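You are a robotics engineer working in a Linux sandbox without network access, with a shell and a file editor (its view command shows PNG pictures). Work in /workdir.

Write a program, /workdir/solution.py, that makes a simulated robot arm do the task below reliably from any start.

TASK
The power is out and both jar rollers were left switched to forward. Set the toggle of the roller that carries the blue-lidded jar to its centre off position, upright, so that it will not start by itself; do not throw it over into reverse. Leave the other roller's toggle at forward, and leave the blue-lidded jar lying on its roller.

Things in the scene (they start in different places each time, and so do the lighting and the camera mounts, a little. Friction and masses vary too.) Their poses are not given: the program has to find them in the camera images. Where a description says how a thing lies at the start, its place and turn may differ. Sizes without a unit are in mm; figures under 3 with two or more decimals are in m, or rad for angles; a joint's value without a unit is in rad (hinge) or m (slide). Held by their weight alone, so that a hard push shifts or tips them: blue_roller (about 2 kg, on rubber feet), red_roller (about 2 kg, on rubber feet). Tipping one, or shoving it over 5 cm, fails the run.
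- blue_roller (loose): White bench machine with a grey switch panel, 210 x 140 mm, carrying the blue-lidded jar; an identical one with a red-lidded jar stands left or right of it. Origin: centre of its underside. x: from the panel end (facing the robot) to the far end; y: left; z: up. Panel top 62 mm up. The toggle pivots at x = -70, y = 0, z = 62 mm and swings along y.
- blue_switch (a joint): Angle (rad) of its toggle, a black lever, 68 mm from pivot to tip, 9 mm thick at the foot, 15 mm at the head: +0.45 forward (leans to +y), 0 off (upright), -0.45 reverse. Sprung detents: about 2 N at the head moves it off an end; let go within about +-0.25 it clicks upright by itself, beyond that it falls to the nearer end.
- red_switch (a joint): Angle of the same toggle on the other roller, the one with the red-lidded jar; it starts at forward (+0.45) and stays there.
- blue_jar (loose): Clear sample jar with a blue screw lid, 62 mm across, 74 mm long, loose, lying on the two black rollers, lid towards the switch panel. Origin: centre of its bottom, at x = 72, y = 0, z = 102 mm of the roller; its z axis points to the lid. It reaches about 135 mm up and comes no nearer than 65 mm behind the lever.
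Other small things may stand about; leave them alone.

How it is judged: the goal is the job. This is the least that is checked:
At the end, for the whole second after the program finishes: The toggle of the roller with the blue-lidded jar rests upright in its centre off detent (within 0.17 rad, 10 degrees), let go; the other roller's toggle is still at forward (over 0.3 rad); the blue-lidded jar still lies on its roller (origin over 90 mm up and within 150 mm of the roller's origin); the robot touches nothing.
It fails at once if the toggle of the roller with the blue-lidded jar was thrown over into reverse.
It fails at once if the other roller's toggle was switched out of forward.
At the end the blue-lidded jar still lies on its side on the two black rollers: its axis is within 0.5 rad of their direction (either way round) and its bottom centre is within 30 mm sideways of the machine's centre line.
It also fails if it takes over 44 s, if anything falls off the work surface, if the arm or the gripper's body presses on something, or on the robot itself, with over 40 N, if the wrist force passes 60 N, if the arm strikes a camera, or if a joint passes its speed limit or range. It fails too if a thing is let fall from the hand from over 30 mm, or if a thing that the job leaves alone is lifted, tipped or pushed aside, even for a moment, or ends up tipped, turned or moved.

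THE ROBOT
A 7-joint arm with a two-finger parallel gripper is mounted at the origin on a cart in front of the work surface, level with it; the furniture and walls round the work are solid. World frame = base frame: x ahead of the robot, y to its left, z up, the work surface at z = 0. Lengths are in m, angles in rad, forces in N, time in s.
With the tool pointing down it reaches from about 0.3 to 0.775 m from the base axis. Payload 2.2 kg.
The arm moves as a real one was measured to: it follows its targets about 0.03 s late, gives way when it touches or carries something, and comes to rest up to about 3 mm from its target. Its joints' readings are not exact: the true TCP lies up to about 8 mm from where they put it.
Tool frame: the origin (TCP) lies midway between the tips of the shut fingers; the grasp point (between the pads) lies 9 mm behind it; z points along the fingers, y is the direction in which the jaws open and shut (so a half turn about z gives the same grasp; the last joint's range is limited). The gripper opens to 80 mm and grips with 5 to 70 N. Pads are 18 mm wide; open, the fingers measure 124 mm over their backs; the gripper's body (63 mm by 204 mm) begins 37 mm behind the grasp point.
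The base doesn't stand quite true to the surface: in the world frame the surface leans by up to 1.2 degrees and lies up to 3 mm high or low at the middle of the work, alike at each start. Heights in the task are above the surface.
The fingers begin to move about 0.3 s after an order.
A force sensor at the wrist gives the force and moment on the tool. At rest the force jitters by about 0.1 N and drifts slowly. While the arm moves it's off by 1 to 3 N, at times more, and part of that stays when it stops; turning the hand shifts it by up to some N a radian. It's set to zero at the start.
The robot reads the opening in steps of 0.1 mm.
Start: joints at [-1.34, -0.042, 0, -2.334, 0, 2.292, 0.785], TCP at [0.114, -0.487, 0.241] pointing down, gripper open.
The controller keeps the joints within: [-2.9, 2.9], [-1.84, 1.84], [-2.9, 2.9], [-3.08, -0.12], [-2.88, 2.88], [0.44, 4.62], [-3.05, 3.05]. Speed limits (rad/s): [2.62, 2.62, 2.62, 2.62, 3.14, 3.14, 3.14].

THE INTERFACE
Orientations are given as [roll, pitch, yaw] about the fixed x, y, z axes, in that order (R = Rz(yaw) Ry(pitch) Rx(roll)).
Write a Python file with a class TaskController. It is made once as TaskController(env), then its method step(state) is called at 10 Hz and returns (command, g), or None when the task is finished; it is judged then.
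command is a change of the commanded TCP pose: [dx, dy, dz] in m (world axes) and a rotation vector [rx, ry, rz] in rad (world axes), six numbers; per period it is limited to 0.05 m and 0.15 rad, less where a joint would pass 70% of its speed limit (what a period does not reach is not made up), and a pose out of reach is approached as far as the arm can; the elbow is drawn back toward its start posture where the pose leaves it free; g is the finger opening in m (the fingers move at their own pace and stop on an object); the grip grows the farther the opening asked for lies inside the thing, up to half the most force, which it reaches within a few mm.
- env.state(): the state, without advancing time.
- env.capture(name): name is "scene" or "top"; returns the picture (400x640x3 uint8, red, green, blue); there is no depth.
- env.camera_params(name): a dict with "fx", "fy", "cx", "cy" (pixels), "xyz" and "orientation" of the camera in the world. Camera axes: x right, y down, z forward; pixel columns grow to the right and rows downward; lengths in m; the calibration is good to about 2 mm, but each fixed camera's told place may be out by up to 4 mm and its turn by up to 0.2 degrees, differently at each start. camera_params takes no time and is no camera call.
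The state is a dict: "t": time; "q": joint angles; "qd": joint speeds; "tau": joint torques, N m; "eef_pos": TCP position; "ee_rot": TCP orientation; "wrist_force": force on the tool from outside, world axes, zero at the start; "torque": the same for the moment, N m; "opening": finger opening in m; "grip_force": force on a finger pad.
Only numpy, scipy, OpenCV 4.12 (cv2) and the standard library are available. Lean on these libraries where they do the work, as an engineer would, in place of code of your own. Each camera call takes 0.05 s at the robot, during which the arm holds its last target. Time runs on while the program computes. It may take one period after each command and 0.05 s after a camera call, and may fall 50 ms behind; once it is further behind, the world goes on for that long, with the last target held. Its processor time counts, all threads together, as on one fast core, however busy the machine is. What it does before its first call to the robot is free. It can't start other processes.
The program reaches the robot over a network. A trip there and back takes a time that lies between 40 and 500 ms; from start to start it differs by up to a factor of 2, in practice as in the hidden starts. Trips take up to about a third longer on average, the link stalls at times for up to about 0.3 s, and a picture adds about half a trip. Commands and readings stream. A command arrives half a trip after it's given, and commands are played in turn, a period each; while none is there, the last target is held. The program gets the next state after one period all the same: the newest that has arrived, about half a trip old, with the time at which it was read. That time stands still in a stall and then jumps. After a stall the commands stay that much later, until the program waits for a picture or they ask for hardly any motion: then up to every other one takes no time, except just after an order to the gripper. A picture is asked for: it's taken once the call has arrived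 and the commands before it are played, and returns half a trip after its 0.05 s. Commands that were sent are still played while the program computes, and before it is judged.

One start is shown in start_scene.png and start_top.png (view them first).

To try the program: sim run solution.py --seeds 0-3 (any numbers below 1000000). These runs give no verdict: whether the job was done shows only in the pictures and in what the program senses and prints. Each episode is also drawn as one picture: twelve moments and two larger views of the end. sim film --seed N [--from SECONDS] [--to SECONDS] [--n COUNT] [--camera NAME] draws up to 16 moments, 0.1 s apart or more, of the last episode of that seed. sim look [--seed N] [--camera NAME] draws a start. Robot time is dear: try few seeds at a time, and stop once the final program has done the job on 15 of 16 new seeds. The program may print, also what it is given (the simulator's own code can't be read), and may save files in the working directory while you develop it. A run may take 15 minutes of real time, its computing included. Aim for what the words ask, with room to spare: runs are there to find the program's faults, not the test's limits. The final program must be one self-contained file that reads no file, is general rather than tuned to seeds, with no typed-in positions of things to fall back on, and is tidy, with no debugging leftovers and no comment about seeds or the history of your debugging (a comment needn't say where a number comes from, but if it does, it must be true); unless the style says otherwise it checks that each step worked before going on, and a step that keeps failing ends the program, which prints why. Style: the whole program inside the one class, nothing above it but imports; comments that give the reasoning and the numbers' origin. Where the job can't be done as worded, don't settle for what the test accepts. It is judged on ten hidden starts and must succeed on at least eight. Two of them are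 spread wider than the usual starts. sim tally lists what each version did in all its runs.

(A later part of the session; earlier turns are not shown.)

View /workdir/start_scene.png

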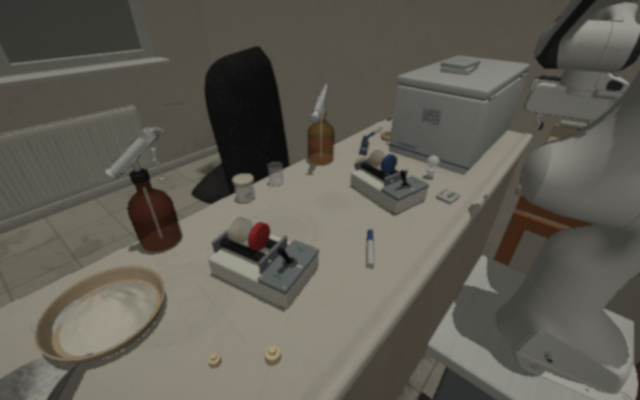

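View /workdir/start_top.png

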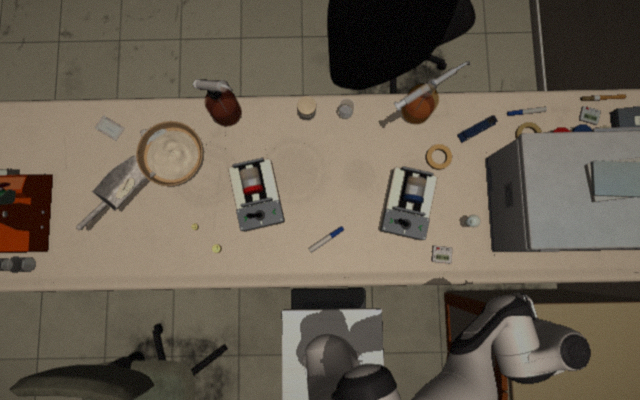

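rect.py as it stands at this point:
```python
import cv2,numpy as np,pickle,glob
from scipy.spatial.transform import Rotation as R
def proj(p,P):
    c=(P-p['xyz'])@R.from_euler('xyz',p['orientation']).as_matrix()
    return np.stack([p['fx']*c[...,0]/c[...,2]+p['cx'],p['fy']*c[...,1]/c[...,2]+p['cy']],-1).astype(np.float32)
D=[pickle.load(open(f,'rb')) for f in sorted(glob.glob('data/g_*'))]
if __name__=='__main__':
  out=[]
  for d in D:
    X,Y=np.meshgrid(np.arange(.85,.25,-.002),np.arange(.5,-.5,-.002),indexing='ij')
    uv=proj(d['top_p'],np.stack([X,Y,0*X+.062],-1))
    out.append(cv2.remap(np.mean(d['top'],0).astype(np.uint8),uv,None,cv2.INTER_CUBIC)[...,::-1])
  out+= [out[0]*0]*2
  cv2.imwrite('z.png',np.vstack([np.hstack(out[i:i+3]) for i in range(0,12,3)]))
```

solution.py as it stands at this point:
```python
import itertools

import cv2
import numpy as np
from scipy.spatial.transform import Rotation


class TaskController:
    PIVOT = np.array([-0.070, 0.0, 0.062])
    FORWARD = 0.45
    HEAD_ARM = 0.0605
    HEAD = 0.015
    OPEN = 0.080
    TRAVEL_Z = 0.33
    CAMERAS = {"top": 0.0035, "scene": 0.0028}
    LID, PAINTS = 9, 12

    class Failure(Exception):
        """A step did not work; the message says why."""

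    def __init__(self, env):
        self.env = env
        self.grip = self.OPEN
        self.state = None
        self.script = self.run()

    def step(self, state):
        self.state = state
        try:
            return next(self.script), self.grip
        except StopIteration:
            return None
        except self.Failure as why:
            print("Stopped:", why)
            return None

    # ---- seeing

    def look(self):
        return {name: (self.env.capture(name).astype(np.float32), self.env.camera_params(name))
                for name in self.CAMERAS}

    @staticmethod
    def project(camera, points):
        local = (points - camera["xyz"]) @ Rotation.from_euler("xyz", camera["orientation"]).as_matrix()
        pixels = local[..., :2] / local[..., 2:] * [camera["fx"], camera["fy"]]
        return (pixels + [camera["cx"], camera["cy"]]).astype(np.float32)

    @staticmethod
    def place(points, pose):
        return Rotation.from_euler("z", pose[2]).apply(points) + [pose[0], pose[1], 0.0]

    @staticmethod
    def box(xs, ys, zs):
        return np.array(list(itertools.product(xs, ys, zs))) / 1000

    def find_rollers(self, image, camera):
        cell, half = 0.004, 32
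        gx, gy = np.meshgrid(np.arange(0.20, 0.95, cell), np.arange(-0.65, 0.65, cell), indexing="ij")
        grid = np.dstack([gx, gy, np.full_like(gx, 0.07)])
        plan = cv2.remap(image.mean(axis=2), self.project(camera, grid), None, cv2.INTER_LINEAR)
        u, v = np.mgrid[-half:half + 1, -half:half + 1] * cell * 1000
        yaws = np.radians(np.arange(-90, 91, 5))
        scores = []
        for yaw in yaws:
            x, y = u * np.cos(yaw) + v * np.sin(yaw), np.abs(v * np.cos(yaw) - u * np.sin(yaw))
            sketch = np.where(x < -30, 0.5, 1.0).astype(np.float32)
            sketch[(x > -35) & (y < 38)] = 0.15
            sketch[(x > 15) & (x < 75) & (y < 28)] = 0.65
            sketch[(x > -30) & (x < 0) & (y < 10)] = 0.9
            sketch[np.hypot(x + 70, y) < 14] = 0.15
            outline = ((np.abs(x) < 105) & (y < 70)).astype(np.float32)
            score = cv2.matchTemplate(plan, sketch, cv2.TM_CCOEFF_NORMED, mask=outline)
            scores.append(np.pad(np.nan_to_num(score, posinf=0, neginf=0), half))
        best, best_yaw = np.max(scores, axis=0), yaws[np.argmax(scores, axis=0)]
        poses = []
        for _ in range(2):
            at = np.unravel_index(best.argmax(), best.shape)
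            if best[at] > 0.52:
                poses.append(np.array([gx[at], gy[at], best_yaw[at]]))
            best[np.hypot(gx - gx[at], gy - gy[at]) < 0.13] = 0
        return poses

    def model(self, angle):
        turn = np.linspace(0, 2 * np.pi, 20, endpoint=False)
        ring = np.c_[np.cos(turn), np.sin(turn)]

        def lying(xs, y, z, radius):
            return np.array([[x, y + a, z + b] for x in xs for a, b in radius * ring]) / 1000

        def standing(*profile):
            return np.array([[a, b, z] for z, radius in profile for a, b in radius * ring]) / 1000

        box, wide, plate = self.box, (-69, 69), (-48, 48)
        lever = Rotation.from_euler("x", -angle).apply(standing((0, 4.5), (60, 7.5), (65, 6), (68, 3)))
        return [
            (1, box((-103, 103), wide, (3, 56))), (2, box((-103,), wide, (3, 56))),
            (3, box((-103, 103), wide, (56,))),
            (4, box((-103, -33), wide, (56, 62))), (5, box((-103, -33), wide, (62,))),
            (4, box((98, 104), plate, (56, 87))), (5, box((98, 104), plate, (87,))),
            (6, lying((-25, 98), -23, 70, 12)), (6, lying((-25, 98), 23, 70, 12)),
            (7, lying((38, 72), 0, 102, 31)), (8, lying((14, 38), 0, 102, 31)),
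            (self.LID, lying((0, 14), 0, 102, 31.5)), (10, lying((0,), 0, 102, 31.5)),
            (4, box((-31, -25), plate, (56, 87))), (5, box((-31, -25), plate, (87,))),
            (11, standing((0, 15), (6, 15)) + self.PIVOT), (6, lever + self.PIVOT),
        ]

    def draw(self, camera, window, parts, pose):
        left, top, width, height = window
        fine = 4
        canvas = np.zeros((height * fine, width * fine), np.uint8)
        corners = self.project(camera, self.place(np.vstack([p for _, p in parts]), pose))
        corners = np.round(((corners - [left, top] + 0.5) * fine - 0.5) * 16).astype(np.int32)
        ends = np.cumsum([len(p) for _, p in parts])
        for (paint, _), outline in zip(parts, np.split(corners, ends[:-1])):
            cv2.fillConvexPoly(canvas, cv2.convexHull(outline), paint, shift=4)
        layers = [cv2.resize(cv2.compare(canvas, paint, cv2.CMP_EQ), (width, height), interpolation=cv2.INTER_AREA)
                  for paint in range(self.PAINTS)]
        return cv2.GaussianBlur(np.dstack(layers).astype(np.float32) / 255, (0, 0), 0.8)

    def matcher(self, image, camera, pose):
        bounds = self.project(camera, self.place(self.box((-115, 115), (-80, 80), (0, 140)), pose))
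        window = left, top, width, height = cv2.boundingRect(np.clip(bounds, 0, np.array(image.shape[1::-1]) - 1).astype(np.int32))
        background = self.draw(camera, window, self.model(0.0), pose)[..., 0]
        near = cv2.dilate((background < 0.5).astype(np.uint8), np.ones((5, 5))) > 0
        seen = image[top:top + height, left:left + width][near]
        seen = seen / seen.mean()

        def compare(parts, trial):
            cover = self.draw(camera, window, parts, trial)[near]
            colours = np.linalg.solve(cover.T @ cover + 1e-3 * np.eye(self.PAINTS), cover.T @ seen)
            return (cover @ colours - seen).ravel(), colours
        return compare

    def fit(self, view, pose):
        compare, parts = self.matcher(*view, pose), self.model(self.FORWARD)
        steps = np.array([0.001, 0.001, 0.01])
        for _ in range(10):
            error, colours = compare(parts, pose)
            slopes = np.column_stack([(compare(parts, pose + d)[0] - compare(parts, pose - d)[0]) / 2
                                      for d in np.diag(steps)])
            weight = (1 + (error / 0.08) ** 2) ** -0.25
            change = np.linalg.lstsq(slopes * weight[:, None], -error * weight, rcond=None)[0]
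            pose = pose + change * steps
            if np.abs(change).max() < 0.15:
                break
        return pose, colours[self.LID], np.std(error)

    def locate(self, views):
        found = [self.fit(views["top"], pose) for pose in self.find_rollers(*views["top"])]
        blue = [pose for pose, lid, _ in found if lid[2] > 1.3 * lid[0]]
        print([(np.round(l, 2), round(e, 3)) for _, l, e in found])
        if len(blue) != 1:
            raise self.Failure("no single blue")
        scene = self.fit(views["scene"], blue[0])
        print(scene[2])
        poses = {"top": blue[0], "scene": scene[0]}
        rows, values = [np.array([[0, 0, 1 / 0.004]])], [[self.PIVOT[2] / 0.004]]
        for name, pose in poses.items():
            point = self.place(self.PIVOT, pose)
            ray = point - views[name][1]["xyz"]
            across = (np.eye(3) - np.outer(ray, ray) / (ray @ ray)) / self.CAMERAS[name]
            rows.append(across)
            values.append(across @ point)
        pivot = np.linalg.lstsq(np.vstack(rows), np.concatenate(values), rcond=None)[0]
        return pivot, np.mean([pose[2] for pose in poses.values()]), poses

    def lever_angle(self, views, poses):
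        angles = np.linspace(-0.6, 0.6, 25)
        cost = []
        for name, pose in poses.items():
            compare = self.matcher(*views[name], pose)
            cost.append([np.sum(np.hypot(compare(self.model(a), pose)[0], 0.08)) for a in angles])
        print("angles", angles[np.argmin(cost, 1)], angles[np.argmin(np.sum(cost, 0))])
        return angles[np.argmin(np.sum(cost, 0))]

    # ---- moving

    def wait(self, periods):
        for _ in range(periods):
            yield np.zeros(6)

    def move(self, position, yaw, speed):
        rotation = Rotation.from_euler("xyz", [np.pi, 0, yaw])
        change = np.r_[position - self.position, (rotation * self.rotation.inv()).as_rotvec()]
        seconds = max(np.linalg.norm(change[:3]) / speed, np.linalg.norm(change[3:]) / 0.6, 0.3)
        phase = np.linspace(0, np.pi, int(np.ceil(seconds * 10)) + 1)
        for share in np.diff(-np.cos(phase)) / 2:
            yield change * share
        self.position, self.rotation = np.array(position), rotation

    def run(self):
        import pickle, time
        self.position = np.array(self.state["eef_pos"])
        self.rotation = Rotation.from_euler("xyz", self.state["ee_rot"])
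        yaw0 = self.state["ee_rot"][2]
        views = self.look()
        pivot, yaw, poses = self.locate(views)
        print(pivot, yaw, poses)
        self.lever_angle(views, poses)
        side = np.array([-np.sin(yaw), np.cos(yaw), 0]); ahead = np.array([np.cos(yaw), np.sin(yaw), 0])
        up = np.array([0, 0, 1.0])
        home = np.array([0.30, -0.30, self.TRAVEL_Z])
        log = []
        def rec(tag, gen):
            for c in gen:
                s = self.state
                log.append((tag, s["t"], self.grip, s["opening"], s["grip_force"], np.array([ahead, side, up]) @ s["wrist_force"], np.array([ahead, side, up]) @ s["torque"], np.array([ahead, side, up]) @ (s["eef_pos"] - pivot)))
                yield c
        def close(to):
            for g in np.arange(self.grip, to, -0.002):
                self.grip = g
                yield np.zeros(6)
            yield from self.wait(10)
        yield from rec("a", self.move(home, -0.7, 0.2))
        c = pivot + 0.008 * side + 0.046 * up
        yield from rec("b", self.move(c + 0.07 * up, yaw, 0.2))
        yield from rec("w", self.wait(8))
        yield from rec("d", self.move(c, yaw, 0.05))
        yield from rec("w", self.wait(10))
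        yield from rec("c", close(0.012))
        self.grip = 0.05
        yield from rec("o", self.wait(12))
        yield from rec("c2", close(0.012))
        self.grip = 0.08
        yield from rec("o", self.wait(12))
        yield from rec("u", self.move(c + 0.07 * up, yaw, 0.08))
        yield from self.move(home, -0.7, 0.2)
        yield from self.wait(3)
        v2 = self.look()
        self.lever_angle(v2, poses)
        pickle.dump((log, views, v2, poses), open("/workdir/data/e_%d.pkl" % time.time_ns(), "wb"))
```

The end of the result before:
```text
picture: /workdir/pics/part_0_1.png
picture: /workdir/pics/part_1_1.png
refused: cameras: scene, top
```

```bash
cd /workdir; cat > solution.py <<'E'
import itertools

import cv2
import numpy as np
from scipy.spatial.transform import Rotation


class TaskController:
    """Sets the toggle of the roller with the blue-lidded jar to its centre off position.

    The toggle clicks upright when its head is let go within 15 mm of the centre (0.25 rad at
    60 mm). The errors of cameras and arm can add up to about as much, so sight only brings the
    open fingers round the lever. They then close slowly until one feels it, which tells where
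    upright is in the arm's own readings. The hand goes there with the lever loose between the
    fingers: one finger pushes it into the detent, the other bars the way to reverse. Last, the
    arm gets out of the way and the cameras check the lever.
    """

    # The toggle, from the task's description.
    PIVOT = np.array([-0.070, 0.0, 0.062])   # in the roller's frame
    FORWARD = 0.45
    UPRIGHT = 0.17                           # tolerance of the off position
    HEAD_RADIUS = 0.0075
    HEAD_ARM = 0.068 - HEAD_RADIUS           # pivot to the centre of the head

    # Fingertips this far above the pivot have the head on the 18 mm pads, leaning (54 mm up) or
    # upright (60 mm), and keep the gripper's body 15 mm higher than the jar.
    TIP_HEIGHT = 0.042
    # The leaning head reaches 34 mm towards forward. Open jaws centred this far that way pass
    # it with 18 mm to spare, and the finger that pushes it towards off normally meets it first.
    STRADDLE = 0.012
    HOVER = 0.070                            # lift that takes the fingertips 40 mm above the jars
    OPEN = 0.080
    CAGE = 0.022                             # the 15 mm head with 3.5 mm of play on each side
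    MISSED = 0.008                           # jaws that get this close have no lever between them
    TOUCH = 0.1                              # N on a pad; it reads 0 when free, about 1 when pushing
    BUMP = 10.0                              # N at the wrist, well above its 1 to 3 N error in motion

    # The arm's waiting place: on its way from the start, outside both cameras' sight of the
    # rollers, and higher than the tallest thing on the bench (about 0.27 m).
    PARK, PARK_YAW = np.array([0.25, -0.33, 0.33]), -0.7
    LAST_START = 24.0                        # s; a try begun later might not end within the 44 s

    # Expected error of each camera across its line of sight, from the stated 4 mm and 0.2 degrees
    # (the top camera is farther away), and that of the surface's height (3 mm and 1.2 degrees).
    CAMERAS = {"top": 0.0035, "scene": 0.0028}
    HEIGHT_ERROR = 0.004
    OUTLIER = 0.08                           # share of the mean brightness; above noise, below shadows
    # The evenly coloured regions of the roller's model.
    PAINTS = range(12)
    BENCH, SIDE, FRONT, DECK, GREY_SIDE, GREY_TOP, BLACK, SAMPLE, GLASS, LID_RIM, LID_FACE, BOSS = PAINTS

    class Failure(Exception):
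        """A step did not work; the message says why."""

    def __init__(self, env):
        self.env = env
        self.state = None
        self.position = self.rotation = None     # the commanded TCP pose
        self.grip = self.OPEN
        self.script = self.run()

    def step(self, state):
        self.state = state
        try:
            command = next(self.script)
        except StopIteration:
            return None
        except self.Failure as why:
            print(f"Stopped: {why}.")
            return None
        return command, self.grip

    # ------------------------------------------------------------------ the job

    def run(self):
        """The whole job, as a generator of one motion command per period."""
        self.position = np.array(self.state["eef_pos"])
        self.rotation = Rotation.from_euler("xyz", self.state["ee_rot"])
        poses, pivot = self.locate()
        yaw = np.mean([pose[2] for pose in poses.values()])
        # Rows: the roller's x (towards the jar), y (towards forward) and z.
        axes = Rotation.from_euler("z", yaw).as_matrix().T
        centre = pivot + [0, 0, self.TIP_HEIGHT]     # the TCP's place round the upright lever
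        yield from self.travel(self.PARK, self.PARK_YAW)

        for _ in range(2):
            centre = yield from self.straddle(centre, axes, yaw)
            centre = yield from self.feel_for_lever(centre, axes, yaw)
            yield from self.carry(centre, yaw)
            yield from self.withdraw(yaw)
            angle = self.lever_angle(poses)
            if abs(angle) < self.UPRIGHT:
                print(f"Done: the toggle is off (seen at {angle:+.2f} rad).")
                return
            # The touch is read as that of a lever at forward; on any other it would mislead.
            if abs(angle - self.FORWARD) > self.UPRIGHT:
                raise self.Failure(f"the toggle is seen at {angle:+.2f} rad, neither off nor forward")
            print("The toggle is still at forward.")
            if self.state["t"] > self.LAST_START:
                raise self.Failure("there is no time for another try")
        raise self.Failure("the toggle stayed at forward in two tries")

    def straddle(self, centre, axes, yaw):
        """Lower the open fingers round the lever. Returns the centre, corrected after a bump."""
        for _ in range(2):
            target = centre + self.STRADDLE * axes[1]
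            above = target + [0, 0, self.HOVER]
            yield from self.travel(above, yaw)
            if (yield from self.move(target, yaw, 0.05, guarded=True)):
                return centre
            # Only the finger on the forward side passes near the head, so that one landed on it.
            print("A finger landed on the lever; moving over.")
            yield from self.travel(above, yaw)
            centre = centre + 2 * self.HEAD_RADIUS * axes[1]
        raise self.Failure("the fingers cannot get down beside the lever")

    def feel_for_lever(self, centre, axes, yaw):
        """Touch the leaning lever and return the centre that follows from the touch."""
        # A pad meets the head from up to 16 mm off along the roller; after a miss, try either side.
        for shift in (0.0, 0.018, -0.018):
            if shift:
                print("The fingers met no lever; trying beside it.")
                yield from self.set_jaws(self.OPEN)
                yield from self.travel(centre + shift * axes[0] + self.STRADDLE * axes[1], yaw)
            touch = yield from self.close_until_touch()
            if touch is not None:
                break
        else:
            raise self.Failure("the fingers find no lever where the cameras saw it")

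        opening, force = touch
        along, across, _ = axes @ force
        if across > 0:      # the forward finger is on the head
            offset = opening / 2 - self.HEAD_ARM * np.sin(self.FORWARD) - self.HEAD_RADIUS
        else:               # the other finger's tip is under the leaning shaft
            offset = (-opening / 2 - self.TIP_HEIGHT * np.tan(self.FORWARD)
                      + self.HEAD_RADIUS / np.cos(self.FORWARD))
        # A round head on a pad's edge also pushes the hand away along the roller. Going against
        # that by up to a head's radius brings it onto the pad, and cannot take a centred one off.
        slide = -self.HEAD_RADIUS * np.clip(along / max(abs(across), 1.0), -1, 1)
        return self.position + offset * axes[1] + slide * axes[0]

    def close_until_touch(self):
        """Close slowly with the arm at rest, where the wrist's reading is good to 0.1 N.

        Returns the opening at first touch and the lever's force on the hand, or None for a miss.
        """
        rest = yield from self.mean_force()
        free = self.state["opening"]
        deadline = self.state["t"] + 7.0
        while self.state["grip_force"] < self.TOUCH:
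            free = self.state["opening"]
            if free < self.MISSED + 0.001:
                return None
            if self.state["t"] > deadline:
                raise self.Failure("the fingers do not close")
            # 1 mm per finger and period. Orders already under way push on by about 10 mm, which
            # does no harm: a finger never gets past the middle of the hand.
            self.grip = max(self.grip - 0.002, self.MISSED)
            yield np.zeros(6)
        opening = (free + self.state["opening"]) / 2
        self.grip = max(self.grip, self.CAGE)
        return opening, (yield from self.mean_force()) - rest

    def carry(self, centre, yaw):
        """Bring the lever to the centre between the fingers, without gripping it."""
        if not (yield from self.move(centre, yaw, 0.02, guarded=True)):
            print("The hand met resistance on its way to the centre.")
            return
        yield from self.set_jaws(self.CAGE, pace=0.003)
        # In the detent the lever stands free of both pads.
        if not (yield from self.until(lambda: self.state["grip_force"] < self.TOUCH, 0.5)):
            print("The lever still leans on a finger.")

    def withdraw(self, yaw):
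        yield from self.set_jaws(self.OPEN)
        yield from self.travel(self.position + [0, 0, self.HOVER], yaw, speed=0.1)
        yield from self.travel(self.PARK, self.PARK_YAW)

    # ------------------------------------------------------------------ motion

    def until(self, condition, seconds):
        """Hold still until the condition is met; returns whether it was, in time."""
        deadline = self.state["t"] + seconds
        while not condition():
            if self.state["t"] > deadline:
                return False
            yield np.zeros(6)
        return True

    def mean_force(self):
        """The wrist force over three fresh readings (a stalled link repeats the last one)."""
        readings = {}
        while len(readings) < 3:
            yield np.zeros(6)
            readings[self.state["t"]] = self.state["wrist_force"]
        return np.mean(list(readings.values()), axis=0)

    def set_jaws(self, opening, pace=OPEN):
        """Go to an opening, closing by at most `pace` per period, and wait for the fingers."""
        while self.grip != opening:
            self.grip = max(self.grip - pace, opening)
            yield np.zeros(6)
        if not (yield from self.until(lambda: abs(self.state["opening"] - opening) < 0.003, 3.0)):
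            raise self.Failure(f"the fingers do not reach an opening of {opening * 1000:.0f} mm")

    def move(self, position, yaw, speed, guarded=False):
        """Go straight to a pose with the tool down and its jaws along the y axis of `yaw`.

        Returns whether the arm came to rest there. A guarded move ends early at a bump.
        """
        start_force = np.array(self.state["wrist_force"])

        def bumped():
            return guarded and np.linalg.norm(self.state["wrist_force"] - start_force) > self.BUMP

        def arrived():      # the arm rests up to about 3 mm from its target
            return (np.linalg.norm(self.state["eef_pos"] - position) < 0.006
                    and np.abs(self.state["qd"]).max() < 0.015)

        shift = position - self.position
        turn = (Rotation.from_euler("xyz", [np.pi, 0, yaw]) * self.rotation.inv()).as_rotvec()
        # A cosine profile peaks at 1.6 times its mean speed. That stays far below the limits per
        # period, so no part of a command is dropped and their sum is the commanded pose.
        seconds = max(np.linalg.norm(shift) / speed, np.linalg.norm(turn) / 0.7, 0.5)
        phases = np.linspace(0, np.pi, int(np.ceil(seconds * 10)) + 1)
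        for share in np.diff(-np.cos(phases)) / 2:
            if bumped():
                return False
            self.position = self.position + share * shift
            self.rotation = Rotation.from_rotvec(share * turn) * self.rotation
            yield share * np.r_[shift, turn]
        # Readings are up to a trip old, so a short move may not even have begun in them.
        for _ in range(3):
            yield np.zeros(6)
        return (yield from self.until(lambda: bumped() or arrived(), 2.5)) and not bumped()

    def travel(self, position, yaw, speed=0.25):
        """A move through free space, which has to arrive."""
        if not (yield from self.move(position, yaw, speed)):
            raise self.Failure(f"the arm does not reach {np.round(position, 3)}")

    # ------------------------------------------------------------------ sight

    def view(self, name):
        return self.env.capture(name).astype(np.float32), self.env.camera_params(name)

    def locate(self):
        """Returns the blue roller's pose (x, y, yaw) as each camera sees it, and its pivot."""
        for _ in range(3):
            top = self.view("top")
            fits = (self.fit(top, pose) for pose in self.find_rollers(*top))
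            # Blue over red is about 2.5 on the blue lid and 0.1 on the red one.
            pose = next((pose for pose, lid in fits if lid[2] > 1.3 * lid[0]), None)
            if pose is not None:
                break
        else:
            raise self.Failure("no roller with a blue-lidded jar is in sight")

        poses = {"top": pose}
        second, _ = self.fit(self.view("scene"), pose)
        # Calibration and height errors part the two by under 20 mm; much more means a bad fit.
        if np.linalg.norm(second[:2] - pose[:2]) < 0.03 and abs(second[2] - pose[2]) < 0.08:
            poses["scene"] = second

        # Least squares: the point nearest to the lines of sight and to the nominal height.
        rows, values = [[[0, 0, 1 / self.HEIGHT_ERROR]]], [[self.PIVOT[2] / self.HEIGHT_ERROR]]
        for name, seen in poses.items():
            point = self.place(self.PIVOT, seen)
            ray = point - self.env.camera_params(name)["xyz"]
            across = (np.eye(3) - np.outer(ray, ray) / (ray @ ray)) / self.CAMERAS[name]
            rows.append(across)
            values.append(across @ point)
        return poses, np.linalg.lstsq(np.vstack(rows), np.concatenate(values), rcond=None)[0]

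    def find_rollers(self, image, camera):
        """Rough poses of the two rollers, by matching a sketch to a plan view of the arm's reach.

        Normalised correlation does not depend on the light's strength or colour.
        """
        cell, half = 0.004, 32      # about a pixel; enough cells to hold a roller at any yaw
        gx, gy = np.meshgrid(np.arange(0.20, 0.95, cell), np.arange(-0.65, 0.65, cell), indexing="ij")
        grid = np.dstack([gx, gy, np.full_like(gx, 0.07)])      # between the panel's and rollers' tops
        plan = cv2.remap(image.mean(axis=2), self.project(camera, grid), None, cv2.INTER_LINEAR)
        u, v = np.mgrid[-half:half + 1, -half:half + 1] * cell * 1000
        yaws = np.radians(np.arange(-90, 91, 5))                # the panel end faces the robot
        scores = []
        for yaw in yaws:
            x, y = u * np.cos(yaw) + v * np.sin(yaw), np.abs(v * np.cos(yaw) - u * np.sin(yaw))
            sketch = np.where(x < -30, 0.5, 1.0).astype(np.float32)     # grey panel, white deck
            sketch[(x > -35) & (y < 38)] = 0.15                         # black rollers
            sketch[(x > 15) & (x < 75) & (y < 28)] = 0.65               # jar
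            sketch[(x > -30) & (x < 0) & (y < 10)] = 0.9                # deck between the rollers
            sketch[np.hypot(x + 70, y) < 14] = 0.15                     # toggle
            outline = ((np.abs(x) < 105) & (y < 70)).astype(np.float32)
            score = cv2.matchTemplate(plan, sketch, cv2.TM_CCOEFF_NORMED, mask=outline)
            scores.append(np.pad(np.nan_to_num(score, posinf=0, neginf=0), half))
        best, best_yaw = np.max(scores, axis=0), yaws[np.argmax(scores, axis=0)]
        poses = []
        for _ in range(2):
            at = np.unravel_index(best.argmax(), best.shape)
            if best[at] > 0.5:      # rollers score about 0.75, other things about 0.4
                poses.append(np.array([gx[at], gy[at], best_yaw[at]]))
            best[np.hypot(gx - gx[at], gy - gy[at]) < 0.13] = 0         # they are 140 mm wide
        return poses

    def fit(self, view, pose):
        """Refine a roller's pose in one view by Gauss-Newton. Returns it and the lid's colour."""
        compare, parts = self.matcher(view, pose), self.model(self.FORWARD)
        steps = np.array([0.001, 0.001, 0.01])      # no finer than the drawing resolves
        for _ in range(12):
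            error, colours = compare(parts, pose)
            slopes = np.column_stack([(compare(parts, pose + d)[0] - compare(parts, pose - d)[0]) / 2
                                      for d in np.diag(steps)])
            weight = np.hypot(error, self.OUTLIER) ** -0.5
            change = np.linalg.lstsq(slopes * weight[:, None], -error * weight, rcond=None)[0]
            pose = pose + change * steps
            if np.abs(change).max() < 0.15:
                break
        return pose, colours[self.LID_RIM]

    def lever_angle(self, poses):
        """The toggle's angle that best explains new pictures from the cameras."""
        angles = np.linspace(-0.6, 0.6, 25)
        models = [self.model(angle) for angle in angles]
        cost = np.zeros(len(angles))
        for name, pose in poses.items():
            compare = self.matcher(self.view(name), pose)
            cost += [np.hypot(compare(parts, pose)[0], self.OUTLIER).sum() for parts in models]
        return angles[cost.argmin()]

    def matcher(self, view, pose):
        """A function that compares a model at a trial pose with the pixels round `pose`.

        It solves for the colour of every region, so only the shape has to be known beforehand,
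        and returns the pixel errors and those colours.
        """
        image, camera = view
        bounds = self.project(camera, self.place(self.box((-115, 115), (-80, 80), (0, 140)), pose))
        bounds = np.clip(bounds, 0, [image.shape[1] - 1, image.shape[0] - 1]).astype(np.int32)
        window = left, top, width, height = cv2.boundingRect(bounds)
        bench = self.draw(camera, window, self.model(0.0), pose)[..., self.BENCH]
        near = cv2.dilate((bench < 0.5).astype(np.uint8), np.ones((5, 5))) > 0
        seen = image[top:top + height, left:left + width][near]
        seen = seen / seen.mean()

        def compare(parts, trial):
            cover = self.draw(camera, window, parts, trial)[near]
            # The small ridge keeps this solvable when a region is hidden.
            colours = np.linalg.solve(cover.T @ cover + 1e-3 * np.eye(len(self.PAINTS)), cover.T @ seen)
            return (cover @ colours - seen).ravel(), colours
        return compare

    def draw(self, camera, window, parts, pose):
        """The share of each pixel in the window that each paint covers."""
        left, top, width, height = window
        fine = 4                    # drawn finer and then averaged, for sub-pixel edges
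        canvas = np.zeros((height * fine, width * fine), np.uint8)
        corners = self.project(camera, self.place(np.vstack([points for _, points in parts]), pose))
        corners = np.round(((corners - [left, top] + 0.5) * fine - 0.5) * 16).astype(np.int32)
        ends = np.cumsum([len(points) for _, points in parts])
        for (paint, _), outline in zip(parts, np.split(corners, ends[:-1])):
            cv2.fillConvexPoly(canvas, cv2.convexHull(outline), paint, shift=4)
        layers = [cv2.resize(cv2.compare(canvas, paint, cv2.CMP_EQ), (width, height),
                             interpolation=cv2.INTER_AREA) for paint in self.PAINTS]
        return cv2.GaussianBlur(np.dstack(layers).astype(np.float32) / 255, (0, 0), 0.8)    # lens blur

    def model(self, angle):
        """A roller as convex parts (paint, corners), back to front as seen from above its panel.

        Sizes are in mm: the jar's and lever's from the description, the rest fitted to pictures.
        """
        turn = np.linspace(0, 2 * np.pi, 20, endpoint=False)
        ring = np.c_[np.cos(turn), np.sin(turn)]

        def lying(xs, y, z, radius):
            return np.array([[x, y + a, z + b] for x in xs for a, b in radius * ring]) / 1000

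        def standing(*profile):
            return np.array([[a, b, z] for z, radius in profile for a, b in radius * ring]) / 1000

        def grey(xs, ys, top):
            return [(self.GREY_SIDE, self.box(xs, ys, (56, top))), (self.GREY_TOP, self.box(xs, ys, (top,)))]

        body, plate = (-69, 69), (-48, 48)
        lever = standing((0, 4.5), (60, 7.5), (65, 6), (68, 3))
        return [
            (self.SIDE, self.box((-103, 103), body, (3, 56))),
            (self.FRONT, self.box((-103,), body, (3, 56))),
            (self.DECK, self.box((-103, 103), body, (56,))),
            *grey((-103, -33), body, 62),           # switch panel
            *grey((98, 104), plate, 87),            # far bearing plate
            (self.BLACK, lying((-25, 98), -23, 70, 12)),
            (self.BLACK, lying((-25, 98), 23, 70, 12)),
            (self.SAMPLE, lying((38, 72), 0, 102, 31)),
            (self.GLASS, lying((14, 38), 0, 102, 31)),
            (self.LID_RIM, lying((0, 14), 0, 102, 31.5)),
            (self.LID_FACE, lying((0,), 0, 102, 31.5)),
            *grey((-31, -25), plate, 87),           # near bearing plate
            (self.BOSS, standing((0, 15), (6, 15)) + self.PIVOT),
            (self.BLACK, Rotation.from_euler("x", -angle).apply(lever) + self.PIVOT),
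        ]

    @staticmethod
    def box(xs, ys, zs):
        """The corners, in m, of a box given in mm."""
        return np.array(list(itertools.product(xs, ys, zs))) / 1000

    @staticmethod
    def place(points, pose):
        """From the frame of a roller at (x, y, yaw) to the world."""
        return Rotation.from_euler("z", pose[2]).apply(points) + [pose[0], pose[1], 0.0]

    @staticmethod
    def project(camera, points):
        """From the world to pixels."""
        local = (points - camera["xyz"]) @ Rotation.from_euler("xyz", camera["orientation"]).as_matrix()
        pixels = local[..., :2] / local[..., 2:] * [camera["fx"], camera["fy"]]
        return (pixels + [camera["cx"], camera["cy"]]).astype(np.float32)
E
cat > off.py <<'E'
from rect import *
from solution import TaskController as T
import time
class Env:
    def __init__(s,d):s.d=d
    def capture(s,n):return s.d[n][0]
    def camera_params(s,n):return s.d[n+'_p']
for d in D:
    c=T(Env(d));t=time.process_time();poses,piv=c.locate();t=time.process_time()-t
    top=c.view('top');f=[c.fit(top,p) for p in c.find_rollers(*top)]
    print(piv.round(4),list(poses),((poses['scene']-poses['top'])*1e3).round(1),round(t,2),[round(l[2]/l[0],2) for p,l in f],[round(c.lever_angle({k:v}),2) for k,v in poses.items()],[round(c.lever_angle({'top':p,'scene':c.fit(c.view('scene'),p)[0]}),2) for p,l in f])
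E
python3 off.py | sed 's/np.float64//g'
cat > mkdev.py <<'E'
import sys
err=sys.argv[2]
open(sys.argv[1],'w').write(open('solution.py').read().replace('class TaskController:','class Base:')+'''

class TaskController(Base):
    def locate(self):
        poses,p=super().locate(); y=poses['top'][2]
        self.ax=Rotation.from_euler('z',y).as_matrix().T; self.p0=p; self.tr=[]
        print('pivot',p.round(3),round(y,2))
        return poses,p+np.array(%s)/1000@self.ax
    def close_until_touch(self):
        r=yield from super().close_until_touch()
        print('t',self.state['t'],'touch',r and (round(r[0]*1000,1),(self.ax@r[1]).round(2)))
        return r
    def carry(self,c,yaw):
        print('centre-cam',(self.ax@(c-self.p0)*1000).round(1))
        yield from super().carry(c,yaw)
        print('t',self.state['t'],'carried; pad trace',self.tr); self.tr=[]
    def step(self,s):
        if hasattr(self,'tr') and s['opening']<.07: self.tr.append('%%.0f:%%.1f'%%(s['opening']*1000,s['grip_force']))
        return super().step(s)
''' % err)
E
python3 mkdev.py dev0.py "[0,0,0]"; sim run dev0.py --seeds 1-4 | sed "s/'//g"
```

```text
[ 0.5675 -0.1742  0.0612] ['top', 'scene'] [0.2 3.8 9.1] 0.79 [(0.09), (2.93)] [(0.45), (0.45)] [(0.45), (0.45)]
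[0.5285 0.1215 0.0575] ['top', 'scene'] [-10.6   7.9 -10.9] 0.8 [(0.08), (2.81)] [(0.5), (0.45)] [(0.45), (0.45)]
[ 0.5056 -0.1384  0.0607] ['top', 'scene'] [1.8 5.9 4.1] 0.64 [(2.71), (0.14)] [(0.5), (0.45)] [(0.45), (0.45)]
[0.5262 0.1165 0.0598] ['top', 'scene'] [-8.3  1.6 -8.6] 0.64 [(2.73), (0.11)] [(0.5), (0.45)] [(0.45), (0.45)]
[ 0.4529 -0.0906  0.0619] ['top', 'scene'] [5.3 3.2 8.1] 0.62 [(2.59), (0.12)] [(0.5), (0.4)] [(0.45), (0.4)]
[0.5165 0.1453 0.0622] ['top', 'scene'] [3.6 1.7 1.8] 0.75 [(0.11), (3.0)] [(0.45), (0.45)] [(0.45), (0.45)]
[0.4293 0.0945 0.0608] ['top', 'scene'] [ 1.1  4.1 -4.1] 0.62 [(0.28), (1.76)] [(0.45), (0.45)] [(0.45), (0.45)]
[ 0.4839 -0.0376  0.0589] ['top', 'scene'] [-7.8  6.1 -7.6] 0.61 [(3.0), (0.11)] [(0.5), (0.4)] [(0.45), (0.45)]
[ 0.5343 -0.1308  0.0593] ['top', 'scene'] [-10.    4.8  -4.8] 0.68 [(0.07), (3.17)] [(0.45), (0.45)] [(0.45), (0.45)]
[0.4547 0.1719 0.0611] ['top', 'scene'] [ 2.   4.3 -1. ] 0.7 [(0.11), (2.58)] [(0.5), (0.45)] [(0.45), (0.45)]
seed 1: ran (6.37 s, 0.55 s of it while the program computed)
  peaks (forces smoothed over 0.04 s; joint_speed as a share of its limit): {wrist_N: 2.32, joint_speed: 0.24}
  printed:
    pivot [ 0.567 -0.174  0.061] 0.4
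    Stopped: the arm does not reach [ 0.25 -0.33  0.33].
seed 2: ran (6.47 s, 0.49 s of it while the program computed)
  peaks (forces smoothed over 0.04 s; joint_speed as a share of its limit): {wrist_N: 2.32, joint_speed: 0.26}
  printed:
    pivot [0.528 0.122 0.058] -0.36
    Stopped: the arm does not reach [ 0.25 -0.33  0.33].
seed 3: ran (6.55 s, 0.61 s of it while the program computed)
  peaks (forces smoothed over 0.04 s; joint_speed as a share of its limit): {wrist_N: 2.17, joint_speed: 0.26}
  printed:
    pivot [ 0.506 -0.138  0.061] 0.07
    Stopped: the arm does not reach [ 0.25 -0.33  0.33].
seed 4: ran (11.2 s, 0.49 s of it while the program computed)
  peaks (forces smoothed over 0.04 s; joint_speed as a share of its limit): {wrist_N: 2.34, joint_speed: 0.29}
  printed:
    pivot [0.517 0.145 0.062] -0.38
    Stopped: the arm does not reach [0.521 0.156 0.174].
seed 1 drawn, picture: /workdir/pics/film_16_1.png
seed 2 drawn, picture: /workdir/pics/film_16_2.png
seed 3 drawn, picture: /workdir/pics/film_16_3.png
seed 4 drawn, picture: /workdir/pics/film_16_4.png
4 run
```

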